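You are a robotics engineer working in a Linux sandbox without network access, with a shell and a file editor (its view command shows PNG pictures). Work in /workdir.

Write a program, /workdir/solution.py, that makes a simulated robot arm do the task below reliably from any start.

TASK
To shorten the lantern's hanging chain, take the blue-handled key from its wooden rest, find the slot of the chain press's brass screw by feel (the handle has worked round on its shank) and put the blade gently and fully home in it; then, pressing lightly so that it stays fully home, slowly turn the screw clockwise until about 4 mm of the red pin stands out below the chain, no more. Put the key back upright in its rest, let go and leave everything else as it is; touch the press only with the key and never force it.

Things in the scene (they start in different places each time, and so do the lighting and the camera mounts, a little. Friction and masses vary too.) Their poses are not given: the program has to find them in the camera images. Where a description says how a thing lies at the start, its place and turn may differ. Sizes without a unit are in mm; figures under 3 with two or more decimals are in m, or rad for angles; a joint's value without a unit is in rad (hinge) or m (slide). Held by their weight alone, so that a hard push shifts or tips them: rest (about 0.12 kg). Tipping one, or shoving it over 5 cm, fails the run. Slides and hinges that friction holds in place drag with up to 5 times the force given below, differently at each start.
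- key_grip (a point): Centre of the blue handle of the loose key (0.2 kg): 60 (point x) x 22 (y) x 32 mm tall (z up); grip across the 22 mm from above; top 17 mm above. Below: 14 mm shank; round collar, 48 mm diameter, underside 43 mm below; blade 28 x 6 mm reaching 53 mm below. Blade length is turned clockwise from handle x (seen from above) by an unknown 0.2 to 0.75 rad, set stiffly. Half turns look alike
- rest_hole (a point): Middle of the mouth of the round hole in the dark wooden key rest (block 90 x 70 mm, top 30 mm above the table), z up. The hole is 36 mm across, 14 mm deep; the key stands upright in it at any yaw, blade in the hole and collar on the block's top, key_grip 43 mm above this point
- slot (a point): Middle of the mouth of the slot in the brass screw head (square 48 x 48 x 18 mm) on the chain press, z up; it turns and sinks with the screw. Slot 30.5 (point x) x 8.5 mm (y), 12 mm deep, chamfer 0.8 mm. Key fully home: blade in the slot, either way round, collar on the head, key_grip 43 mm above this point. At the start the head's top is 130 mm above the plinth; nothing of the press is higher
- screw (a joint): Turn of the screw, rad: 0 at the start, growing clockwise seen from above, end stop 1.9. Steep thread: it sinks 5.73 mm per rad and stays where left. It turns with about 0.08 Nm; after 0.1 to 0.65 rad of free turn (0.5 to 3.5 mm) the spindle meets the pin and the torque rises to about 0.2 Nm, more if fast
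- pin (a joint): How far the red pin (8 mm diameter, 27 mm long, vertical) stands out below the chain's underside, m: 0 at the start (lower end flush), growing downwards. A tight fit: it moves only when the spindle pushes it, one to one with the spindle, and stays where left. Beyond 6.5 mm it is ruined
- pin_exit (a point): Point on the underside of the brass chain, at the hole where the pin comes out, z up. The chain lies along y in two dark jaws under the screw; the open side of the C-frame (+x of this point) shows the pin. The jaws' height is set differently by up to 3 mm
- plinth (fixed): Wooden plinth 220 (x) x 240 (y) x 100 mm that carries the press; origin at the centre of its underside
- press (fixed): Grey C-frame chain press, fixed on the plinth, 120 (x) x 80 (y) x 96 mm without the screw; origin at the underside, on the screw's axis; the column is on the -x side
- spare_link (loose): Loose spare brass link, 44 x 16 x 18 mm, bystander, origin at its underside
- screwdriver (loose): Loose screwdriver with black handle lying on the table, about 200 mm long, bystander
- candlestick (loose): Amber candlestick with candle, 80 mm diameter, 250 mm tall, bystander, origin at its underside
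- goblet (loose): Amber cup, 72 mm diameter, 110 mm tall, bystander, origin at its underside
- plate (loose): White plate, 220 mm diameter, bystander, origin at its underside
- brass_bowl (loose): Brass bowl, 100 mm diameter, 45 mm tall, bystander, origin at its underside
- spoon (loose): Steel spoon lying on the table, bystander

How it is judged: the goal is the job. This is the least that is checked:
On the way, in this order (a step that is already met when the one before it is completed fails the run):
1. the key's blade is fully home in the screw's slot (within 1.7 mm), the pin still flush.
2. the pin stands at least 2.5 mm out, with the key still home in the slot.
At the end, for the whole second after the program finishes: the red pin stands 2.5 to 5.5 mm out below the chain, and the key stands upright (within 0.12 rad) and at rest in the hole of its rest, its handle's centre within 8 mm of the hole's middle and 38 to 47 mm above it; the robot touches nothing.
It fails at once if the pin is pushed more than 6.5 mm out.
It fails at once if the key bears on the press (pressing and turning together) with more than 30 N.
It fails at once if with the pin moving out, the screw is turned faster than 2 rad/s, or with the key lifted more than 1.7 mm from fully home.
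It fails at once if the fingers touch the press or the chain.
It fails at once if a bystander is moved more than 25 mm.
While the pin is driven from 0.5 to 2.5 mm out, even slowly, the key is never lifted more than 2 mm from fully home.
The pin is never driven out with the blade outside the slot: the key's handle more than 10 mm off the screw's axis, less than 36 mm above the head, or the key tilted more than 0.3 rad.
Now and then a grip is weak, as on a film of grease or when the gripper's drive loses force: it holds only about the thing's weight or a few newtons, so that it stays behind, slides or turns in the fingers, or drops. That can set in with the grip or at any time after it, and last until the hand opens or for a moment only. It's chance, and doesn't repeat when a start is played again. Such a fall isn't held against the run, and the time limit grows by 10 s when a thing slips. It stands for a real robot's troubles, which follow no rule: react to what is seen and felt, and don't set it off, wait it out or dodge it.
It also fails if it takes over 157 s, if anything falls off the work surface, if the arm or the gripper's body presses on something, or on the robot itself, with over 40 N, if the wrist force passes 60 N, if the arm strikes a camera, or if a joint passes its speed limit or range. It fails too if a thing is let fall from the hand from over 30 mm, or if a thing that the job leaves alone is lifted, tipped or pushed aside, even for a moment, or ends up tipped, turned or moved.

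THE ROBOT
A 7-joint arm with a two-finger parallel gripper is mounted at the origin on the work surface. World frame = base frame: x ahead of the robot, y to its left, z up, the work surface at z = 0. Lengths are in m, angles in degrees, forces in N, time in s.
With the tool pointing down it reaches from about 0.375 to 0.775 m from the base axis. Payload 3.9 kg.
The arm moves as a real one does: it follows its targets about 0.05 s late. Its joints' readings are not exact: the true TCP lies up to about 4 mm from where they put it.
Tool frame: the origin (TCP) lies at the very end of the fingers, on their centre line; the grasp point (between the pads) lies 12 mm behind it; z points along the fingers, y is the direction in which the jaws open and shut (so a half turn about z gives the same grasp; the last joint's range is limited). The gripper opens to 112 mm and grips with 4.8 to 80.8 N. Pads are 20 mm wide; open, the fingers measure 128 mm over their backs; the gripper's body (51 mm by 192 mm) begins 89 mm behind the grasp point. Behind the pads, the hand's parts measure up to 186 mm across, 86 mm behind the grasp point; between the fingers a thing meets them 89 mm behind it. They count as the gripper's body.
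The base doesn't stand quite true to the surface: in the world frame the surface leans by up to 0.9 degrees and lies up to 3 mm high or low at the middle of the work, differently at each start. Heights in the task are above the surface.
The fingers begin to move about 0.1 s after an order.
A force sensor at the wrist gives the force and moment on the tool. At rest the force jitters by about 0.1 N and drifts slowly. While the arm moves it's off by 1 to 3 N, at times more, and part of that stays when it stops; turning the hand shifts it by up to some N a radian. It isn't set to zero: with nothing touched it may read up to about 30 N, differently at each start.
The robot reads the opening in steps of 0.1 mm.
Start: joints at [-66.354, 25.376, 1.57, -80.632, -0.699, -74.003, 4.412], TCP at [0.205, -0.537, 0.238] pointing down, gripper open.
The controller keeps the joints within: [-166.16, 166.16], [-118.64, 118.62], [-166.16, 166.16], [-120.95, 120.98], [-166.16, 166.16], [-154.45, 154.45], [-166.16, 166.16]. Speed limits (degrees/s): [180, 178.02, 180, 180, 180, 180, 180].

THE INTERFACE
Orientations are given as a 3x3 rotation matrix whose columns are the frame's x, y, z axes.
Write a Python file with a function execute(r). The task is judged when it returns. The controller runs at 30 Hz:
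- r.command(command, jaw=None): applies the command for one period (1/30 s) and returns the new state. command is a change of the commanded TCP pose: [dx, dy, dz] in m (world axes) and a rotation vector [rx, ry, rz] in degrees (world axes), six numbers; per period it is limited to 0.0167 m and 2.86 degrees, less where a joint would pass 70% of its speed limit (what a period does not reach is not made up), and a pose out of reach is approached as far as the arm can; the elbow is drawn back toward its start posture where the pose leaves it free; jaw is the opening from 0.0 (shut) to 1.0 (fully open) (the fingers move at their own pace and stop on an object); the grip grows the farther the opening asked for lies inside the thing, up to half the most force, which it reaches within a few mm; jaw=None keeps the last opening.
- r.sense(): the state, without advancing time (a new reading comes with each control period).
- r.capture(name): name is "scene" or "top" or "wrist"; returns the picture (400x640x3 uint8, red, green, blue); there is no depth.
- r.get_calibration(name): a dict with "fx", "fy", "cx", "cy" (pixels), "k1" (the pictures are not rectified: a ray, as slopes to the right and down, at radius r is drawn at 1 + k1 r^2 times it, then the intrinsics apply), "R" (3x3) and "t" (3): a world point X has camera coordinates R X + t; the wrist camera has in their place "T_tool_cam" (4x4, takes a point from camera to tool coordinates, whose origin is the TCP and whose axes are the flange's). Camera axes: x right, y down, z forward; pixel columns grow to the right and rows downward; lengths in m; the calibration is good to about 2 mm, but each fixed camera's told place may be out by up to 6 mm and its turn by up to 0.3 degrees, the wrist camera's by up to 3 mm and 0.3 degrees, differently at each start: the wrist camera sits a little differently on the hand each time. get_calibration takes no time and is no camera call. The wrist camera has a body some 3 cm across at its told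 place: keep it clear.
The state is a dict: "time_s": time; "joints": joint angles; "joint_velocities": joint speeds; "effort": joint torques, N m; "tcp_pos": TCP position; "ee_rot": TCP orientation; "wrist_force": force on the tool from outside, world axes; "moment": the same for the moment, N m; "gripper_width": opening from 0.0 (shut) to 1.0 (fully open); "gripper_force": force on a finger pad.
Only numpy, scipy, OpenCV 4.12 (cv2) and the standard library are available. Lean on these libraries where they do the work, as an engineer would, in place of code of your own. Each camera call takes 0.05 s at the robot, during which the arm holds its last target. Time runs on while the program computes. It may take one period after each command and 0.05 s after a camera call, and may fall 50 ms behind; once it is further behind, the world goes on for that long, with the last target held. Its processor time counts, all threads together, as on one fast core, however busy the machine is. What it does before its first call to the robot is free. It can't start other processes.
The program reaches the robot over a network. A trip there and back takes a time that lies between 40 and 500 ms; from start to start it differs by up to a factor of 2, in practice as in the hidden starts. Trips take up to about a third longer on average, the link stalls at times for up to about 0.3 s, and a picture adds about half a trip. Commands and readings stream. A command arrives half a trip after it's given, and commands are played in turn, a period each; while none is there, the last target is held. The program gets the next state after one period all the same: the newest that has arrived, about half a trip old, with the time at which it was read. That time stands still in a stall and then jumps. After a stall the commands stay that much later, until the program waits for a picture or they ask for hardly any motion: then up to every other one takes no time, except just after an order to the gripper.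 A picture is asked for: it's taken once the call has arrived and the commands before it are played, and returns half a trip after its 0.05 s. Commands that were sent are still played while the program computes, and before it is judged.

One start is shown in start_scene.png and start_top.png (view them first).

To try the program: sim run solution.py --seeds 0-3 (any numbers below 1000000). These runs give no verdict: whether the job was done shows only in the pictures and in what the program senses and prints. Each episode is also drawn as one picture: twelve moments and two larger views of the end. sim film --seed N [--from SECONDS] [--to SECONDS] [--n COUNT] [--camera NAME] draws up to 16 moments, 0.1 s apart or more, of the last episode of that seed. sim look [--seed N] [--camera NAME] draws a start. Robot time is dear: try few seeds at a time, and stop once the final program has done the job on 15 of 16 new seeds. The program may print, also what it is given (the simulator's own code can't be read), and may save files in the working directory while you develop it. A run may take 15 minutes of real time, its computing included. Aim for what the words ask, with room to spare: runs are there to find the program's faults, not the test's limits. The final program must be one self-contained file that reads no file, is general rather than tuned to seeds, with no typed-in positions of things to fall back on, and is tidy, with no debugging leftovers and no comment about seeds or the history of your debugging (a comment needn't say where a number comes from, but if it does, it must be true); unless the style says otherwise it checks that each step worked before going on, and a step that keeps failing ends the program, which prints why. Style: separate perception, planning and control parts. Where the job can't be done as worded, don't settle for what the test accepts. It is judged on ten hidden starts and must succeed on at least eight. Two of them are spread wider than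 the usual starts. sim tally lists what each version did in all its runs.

View /workdir/start_scene.png

View /workdir/start_top.png

```bash
cd /workdir; ls -la; sim --help; nproc; python3 -V
```

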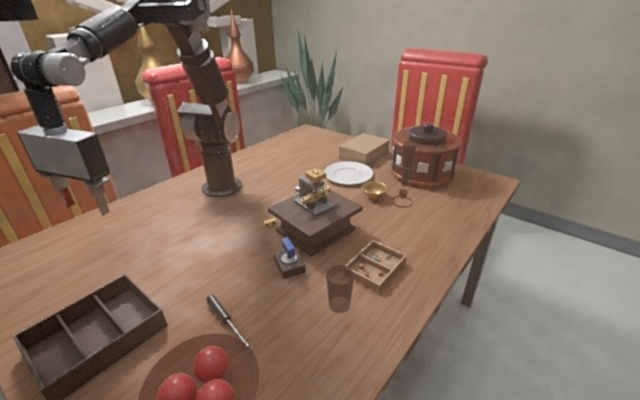

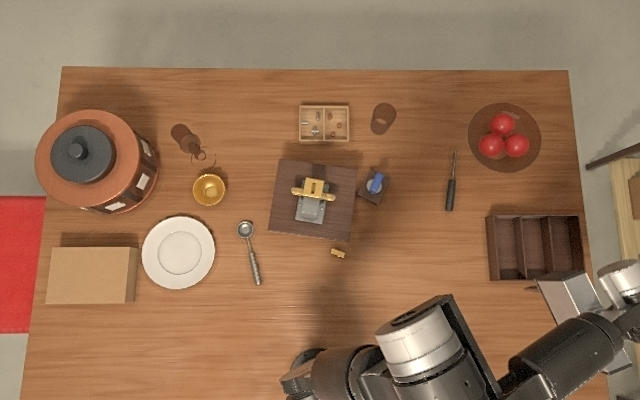

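```text
total 688
drwxr-xr-x  3 agent agent   4096 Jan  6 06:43 .
drwxr-xr-x 23 root  root    4096 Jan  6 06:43 ..
drwxr-xr-x  2 agent agent   4096 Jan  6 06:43 pics
-rw-r--r--  1 agent agent 337756 Jan  1  1970 start_scene.png
-rw-r--r--  1 agent agent 350605 Jan  1  1970 start_top.png
usage: sim [-h] {run,look,film,tally} ...

positional arguments:
  {run,look,film,tally}

options:
  -h, --help            show this help message and exit
4
Python 3.13.15
```

```bash
cd /workdir; sim run --help; sim look --help; sim film --help; ls pics; for s in 0 1 2 3 4 5; do sim look --seed $s --camera top; done; python3 -c "import PIL, matplotlib; print('ok')"
```

```text
usage: sim run [-h] [--seeds SEEDS] [--film] program

positional arguments:
  program

options:
  -h, --help     show this help message and exit
  --seeds SEEDS
  --film
usage: sim look [-h] [--seed SEED] [--camera CAMERA]

options:
  -h, --help       show this help message and exit
  --seed SEED
  --camera CAMERA
usage: sim film [-h] [--seed SEED] [--from START] [--to STOP] [--n N]
                [--camera CAMERA]

options:
  -h, --help       show this help message and exit
  --seed SEED
  --from START
  --to STOP
  --n N
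  --camera CAMERA
picture: /workdir/pics/look_1.png
picture: /workdir/pics/look_2.png
picture: /workdir/pics/look_3.png
picture: /workdir/pics/look_4.png
picture: /workdir/pics/look_5.png
picture: /workdir/pics/look_6.png
Traceback (most recent call last):
  File "<string>", line 1, in <module>
    import PIL, matplotlib; print('ok')
    ^^^^^^^^^^^^^^^^^^^^^^
ModuleNotFoundError: No module named 'matplotlib'
```

```bash
cd /workdir; python3 -c "
import cv2,numpy as np
ims=[cv2.imread(f'pics/look_{i}.png') for i in range(1,7)]
print(ims[0].shape)
cv2.imwrite('m.png',np.vstack([np.hstack(ims[i:i+2]) for i in (0,2,4)]))"
```

View /workdir/m.png

```text
(400, 640, 3)
```

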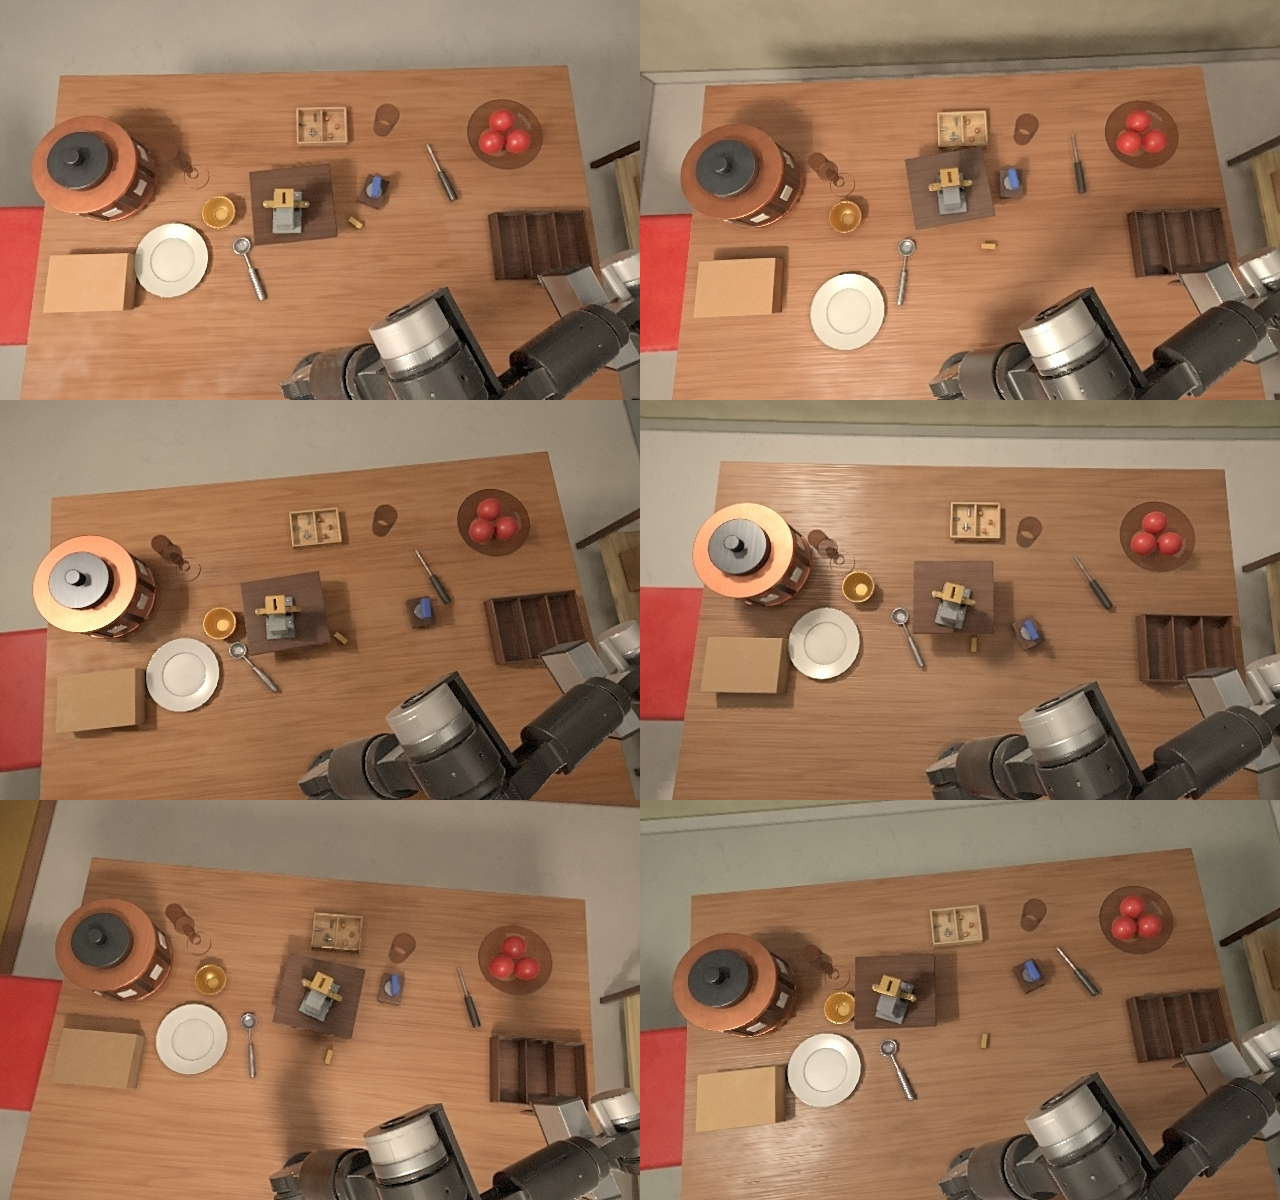

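```bash
cd /workdir; mkdir -p d; cat > p0.py <<'E'
import numpy as np, cv2, pickle, time
def execute(r):
    np.set_printoptions(precision=4,suppress=True)
    s=r.sense(); print(s)
    cal={n:r.get_calibration(n) for n in("scene","top","wrist")}
    print(cal)
    im={}
    for n in cal:
        im[n]=r.capture(n); print(r.sense()['time_s'])
    pickle.dump((cal,im,s),open('d/p0.pkl','wb'))
    cv2.imwrite('d/w0.png',im['wrist'][...,::-1])
E
sim run p0.py --seeds 0; ls d
```

```text
seed 0: ran (3.83 s)
  peaks (forces smoothed over 0.04 s; joint_speed as a share of its limit): {'wrist_N': 0.02, 'joint_speed': 0.0}
  printed:
    {'time_s': 0.0, 'joints': array([-66.3541,  25.4116,   1.5749, -80.6741,  -0.6932, -74.0039,
             4.4119]), 'joint_velocities': array([-0.0909, -0.0436, -0.0704,  0.0005,  0.0391,  0.1225,  0.024 ]), 'effort': array([ -0.1508, -40.5803,  -1.4879,  13.0824,  -0.7291,   0.0343,
             0.0118]), 'tcp_pos': array([ 0.2045, -0.537 ,  0.2378]), 'ee_rot': array([[ 0.3559, -0.9345, -0.0004],
           [-0.9345, -0.3559,  0.0013],
           [-0.0014, -0.0001, -1.    ]]), 'wrist_force': array([  7.2791,  14.1455, -23.7035]), 'moment': array([ 0.4641, -0.0209,  0.127 ]), 'gripper_force': 0.0, 'gripper_width': 1.0000892060660125}
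    {'scene': {'fx': 341.8397794311362, 'fy': 341.8397794311362, 'cx': 314.4901591137673, 'cy': 195.6016329816967, 'k1': -0.0038060773239851427, 'R': array([[ 0.7549,  0.6558,  0.0071],
           [ 0.353 , -0.3972, -0.8471],
           [-0.5527,  0.642 , -0.5313]]), 't': array([-0.3832, -0.0439,  1.4896])}, 'top': {'fx': 410.521765836298, 'fy': 410.521765836298, 'cx': 317.80755120898965, 'cy': 201.25230692609216, 'k1': 0.028200396220035017, 'R': array([[-0.0255, -0.9996, -0.0105],
           [-0.9778,  0.0271, -0.208 ],
           [ 0.2082,  0.005 , -0.9781]]), 't': array([0.0114, 0.5279, 1.1866])}, 'wrist': {'fx': 389.1599316257225, 'fy': 389.1599316257225, 'cx': 319.50777425633714, 'cy': 198.80369937317326, 'k1': 0.027379863677971187, 'T_tool_cam': array([[-0.0003, -0.9682, -0.2502,  0.0781],
           [ 1.    , -0.0004,  0.0004,  0.0189],
           [-0.0005, -0.2502,  0.9682, -0.1904],
           [ 0.    ,  0.    ,  0.    ,  1.    ]])}}
    0.5583
    1.4
    2.2167
1 run
p0.pkl
w0.png
```

```bash
cd /workdir; cat > lib0.py <<'E'
import numpy as np, cv2, pickle, time
from scipy.spatial.transform import Rotation as Rot
np.set_printoptions(precision=4,suppress=True,linewidth=160)
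def down(yaw):
    c,s=np.cos(yaw),np.sin(yaw)
    return np.array([[c,s,0],[s,-c,0],[0,0,-1.]])
class Arm:
    def __init__(s,r):
        s.r=r; s.s=r.sense(); s.p=s.s['tcp_pos'].copy(); s.R=s.s['ee_rot'].copy(); s.log=[]; s.tag=''
    def step(s,p=None,R=None,jaw=None):
        p=s.p if p is None else np.array(p,float); R=s.R if R is None else R
        s.s=s.r.command(np.r_[p-s.p,Rot.from_matrix(R@s.R.T).as_rotvec(degrees=True)],jaw)
        s.p,s.R=p,R
        s.log.append(dict(s.s,cp=p,cR=R,tag=s.tag))
    def move(s,p,R=None,v=.25,w=50):
        R=s.R if R is None else R; p=np.array(p,float)
        p0,R0=s.p,s.R; rv=Rot.from_matrix(R@R0.T).as_rotvec()
        T=max(1.5*np.linalg.norm(p-p0)/v,1.5*np.degrees(np.linalg.norm(rv))/w,.4); n=int(T*30)+1
        for i in range(1,n+1):
            u=i/n;u=u*u*(3-2*u)
            s.step(p0+u*(p-p0),Rot.from_rotvec(u*rv).as_matrix()@R0)
    def wait(s,t,jaw=None):
        for i in range(int(t*30)): s.step(jaw=jaw)
def plane(cal,uv,z):
    d=cal['R'].T@np.array([(uv[0]-cal['cx'])/cal['fx'],(uv[1]-cal['cy'])/cal['fy'],1]);o=-cal['R'].T@cal['t']
    return o+d*(z-o[2])/d[2]
E
cat lib0.py > p1.py; cat >> p1.py <<'E'
def execute(r):
    a=Arm(r); cal={n:r.get_calibration(n) for n in("scene","top","wrist")}
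    shots=[]
    def shot(n='wrist'):
        if n=='wrist': a.wait(.3)
        im=r.capture(n); s=r.sense(); shots.append((n,im,s,a.p.copy())); print(n,s['time_s'],s['tcp_pos'],a.p,s['joints']); return im
    top=shot('top'); shot('scene')
    hsv=cv2.cvtColor(top,cv2.COLOR_RGB2HSV)
    m=cv2.inRange(hsv,(100,100,60),(130,255,255))
    n,l,st,c=cv2.connectedComponentsWithStats(m); k=1+st[1:,4].argmax()
    key=plane(cal['top'],c[k],.085); print(key)
    a.move(a.p+[0,0,.1])
    a.move([key[0],key[1],.3],down(0)); shot()
    a.move([key[0],key[1],.13],down(0)); shot()
    a.move([key[0],key[1],.13],down(-1.2)); shot()
    a.move([key[0],key[1],.36],down(0))
    a.move([.56,0.03,.36],down(0)); shot()
    a.move([.56,0.03,.27],down(0)); shot()
    a.move([.56,0.03,.27],down(1.2)); shot()
    a.move([.56,0.03,.27],down(-1.2)); shot()
    a.move([.72,0.03,.27],down(0)); shot()
    pickle.dump((cal,shots,a.log),open('d/p1_%d.pkl'%(cal['top']['fx']*100),'wb'))
E
sim run p1.py --seeds 0-1; ls d
```

```text
seed 0: ran (32.13 s)
  peaks (forces smoothed over 0.04 s; joint_speed as a share of its limit): {'wrist_N': 1.93, 'joint_speed': 0.27}
  printed:
    top 0.5583 [ 0.2045 -0.537   0.2378] [ 0.2045 -0.537   0.2378] [-66.354   25.4117   1.5747 -80.6741  -0.6932 -74.0039   4.4117]
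    scene 1.4 [ 0.2045 -0.537   0.2378] [ 0.2045 -0.537   0.2378] [-66.3539  25.4116   1.5747 -80.6742  -0.6932 -74.0038   4.4119]
    [ 0.5627 -0.1756  0.085 ]
    wrist 6.3667 [ 0.5626 -0.1762  0.3007] [ 0.5627 -0.1756  0.3   ] [-23.6729  23.4692  15.4767 -73.9108  -6.1777 -83.3483  -8.7053]
    wrist 8.6083 [ 0.5616 -0.1757  0.1303] [ 0.5627 -0.1756  0.13  ] [-19.1317  30.9325   8.2249 -88.7027  -4.8399 -60.7318  -9.6893]
    wrist 11.8417 [ 0.5631 -0.1759  0.1289] [ 0.5627 -0.1756  0.13  ] [ -9.8262  33.8968  -5.7778 -85.1509   3.5912 -61.192   52.4074]
    wrist 16.4 [0.5596 0.0296 0.3609] [0.56 0.03 0.36] [  0.3158  19.9353  10.0664 -70.0533  -3.4442 -90.2299   9.7892]
    wrist 18.1833 [0.5605 0.0296 0.271 ] [0.56 0.03 0.27] [  2.4872  21.7566   6.4926 -80.894   -2.4855 -77.3373   9.0718]
    wrist 21.4417 [0.5602 0.0288 0.2702] [0.56 0.03 0.27] [ -0.6382  21.1684  10.7829 -81.825   -3.9913 -77.3372 -58.4293]
    wrist 26.9167 [0.5597 0.0298 0.2703] [0.56 0.03 0.27] [ 12.4371  24.7285  -8.1749 -77.7421   3.4323 -77.8655  73.0326]
    wrist 30.5833 [0.7202 0.0285 0.2707] [0.72 0.03 0.27] [  0.1292  43.2883  13.3595 -44.8896  -9.1593 -92.4918   9.6046]
seed 1: ran (29.58 s)
  peaks (forces smoothed over 0.04 s; joint_speed as a share of its limit): {'wrist_N': 2.67, 'joint_speed': 0.27}
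  printed:
    top 0.425 [ 0.2045 -0.537   0.2378] [ 0.2045 -0.537   0.2378] [-66.3551  25.4116   1.574  -80.6741  -0.6937 -74.0036   4.4117]
    scene 1.025 [ 0.2045 -0.537   0.2378] [ 0.2045 -0.537   0.2378] [-66.3551  25.4118   1.5741 -80.6741  -0.6937 -74.0035   4.4118]
    [ 0.5842 -0.1563  0.085 ]
    wrist 5.975 [ 0.5841 -0.157   0.3007] [ 0.5842 -0.1563  0.3   ] [-21.2511  25.4257  15.873  -70.9488  -6.8295 -84.448   -6.1869]
    wrist 7.9917 [ 0.5832 -0.1565  0.1301] [ 0.5842 -0.1563  0.13  ] [-16.9869  32.5596   8.6352 -85.8922  -5.2566 -61.9763  -7.2176]
    wrist 11.05 [ 0.5848 -0.1564  0.1287] [ 0.5842 -0.1563  0.13  ] [ -8.0324  35.4539  -5.1915 -82.3396   3.3173 -62.4194  54.9518]
    wrist 15.2 [0.5589 0.0296 0.3614] [0.56 0.03 0.36] [  0.3488  19.8247  10.0162 -70.1313  -3.424  -90.2208   9.79  ]
    wrist 16.775 [0.5597 0.0295 0.2703] [0.56 0.03 0.27] [  2.511   21.7682   6.4575 -80.985   -2.4722 -77.3535   9.059 ]
    wrist 19.8083 [0.5602 0.0286 0.2702] [0.56 0.03 0.27] [ -0.634   21.1769  10.7684 -81.8187  -4.0055 -77.3535 -58.4348]
    wrist 24.9917 [0.5601 0.0298 0.2686] [0.56 0.03 0.27] [ 12.4379  24.9134  -8.1762 -77.7404   3.4327 -77.806   73.0301]
    wrist 28.1 [0.7203 0.0271 0.2708] [0.72 0.03 0.27] [  0.0198  43.2823  13.4009 -44.8893  -9.2218 -92.4931   9.604 ]
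seed 0 drawn, picture: /workdir/pics/film_3_0.png
seed 1 drawn, picture: /workdir/pics/film_3_1.png
2 run
p0.pkl
p1_41052.pkl
w0.png
```

```bash
cd /workdir; python3 -c "
import cv2,numpy as np,pickle
cal,shots,log=pickle.load(open('d/p1_41052.pkl','rb'))
print(cal['wrist'])
ims=[s[1][...,::-1] for s in shots[2:]]
cv2.imwrite('m.png',np.vstack([np.hstack(ims[i:i+2]) for i in (0,2,4,6)]))"
```

View /workdir/m.png

View /workdir/pics/film_3_0.png

```text
{'fx': 389.1599316257225, 'fy': 389.1599316257225, 'cx': 319.50777425633714, 'cy': 198.80369937317326, 'k1': 0.027379863677971187, 'T_tool_cam': array([[-3.21464061e-04, -9.68198296e-01, -2.50183844e-01,
         7.80846568e-02],
       [ 9.99999814e-01, -4.40816728e-04,  4.21026406e-04,
         1.88800353e-02],
       [-5.17922272e-04, -2.50183662e-01,  9.68198258e-01,
        -1.90437178e-01],
       [ 0.00000000e+00,  0.00000000e+00,  0.00000000e+00,
         1.00000000e+00]])}
```

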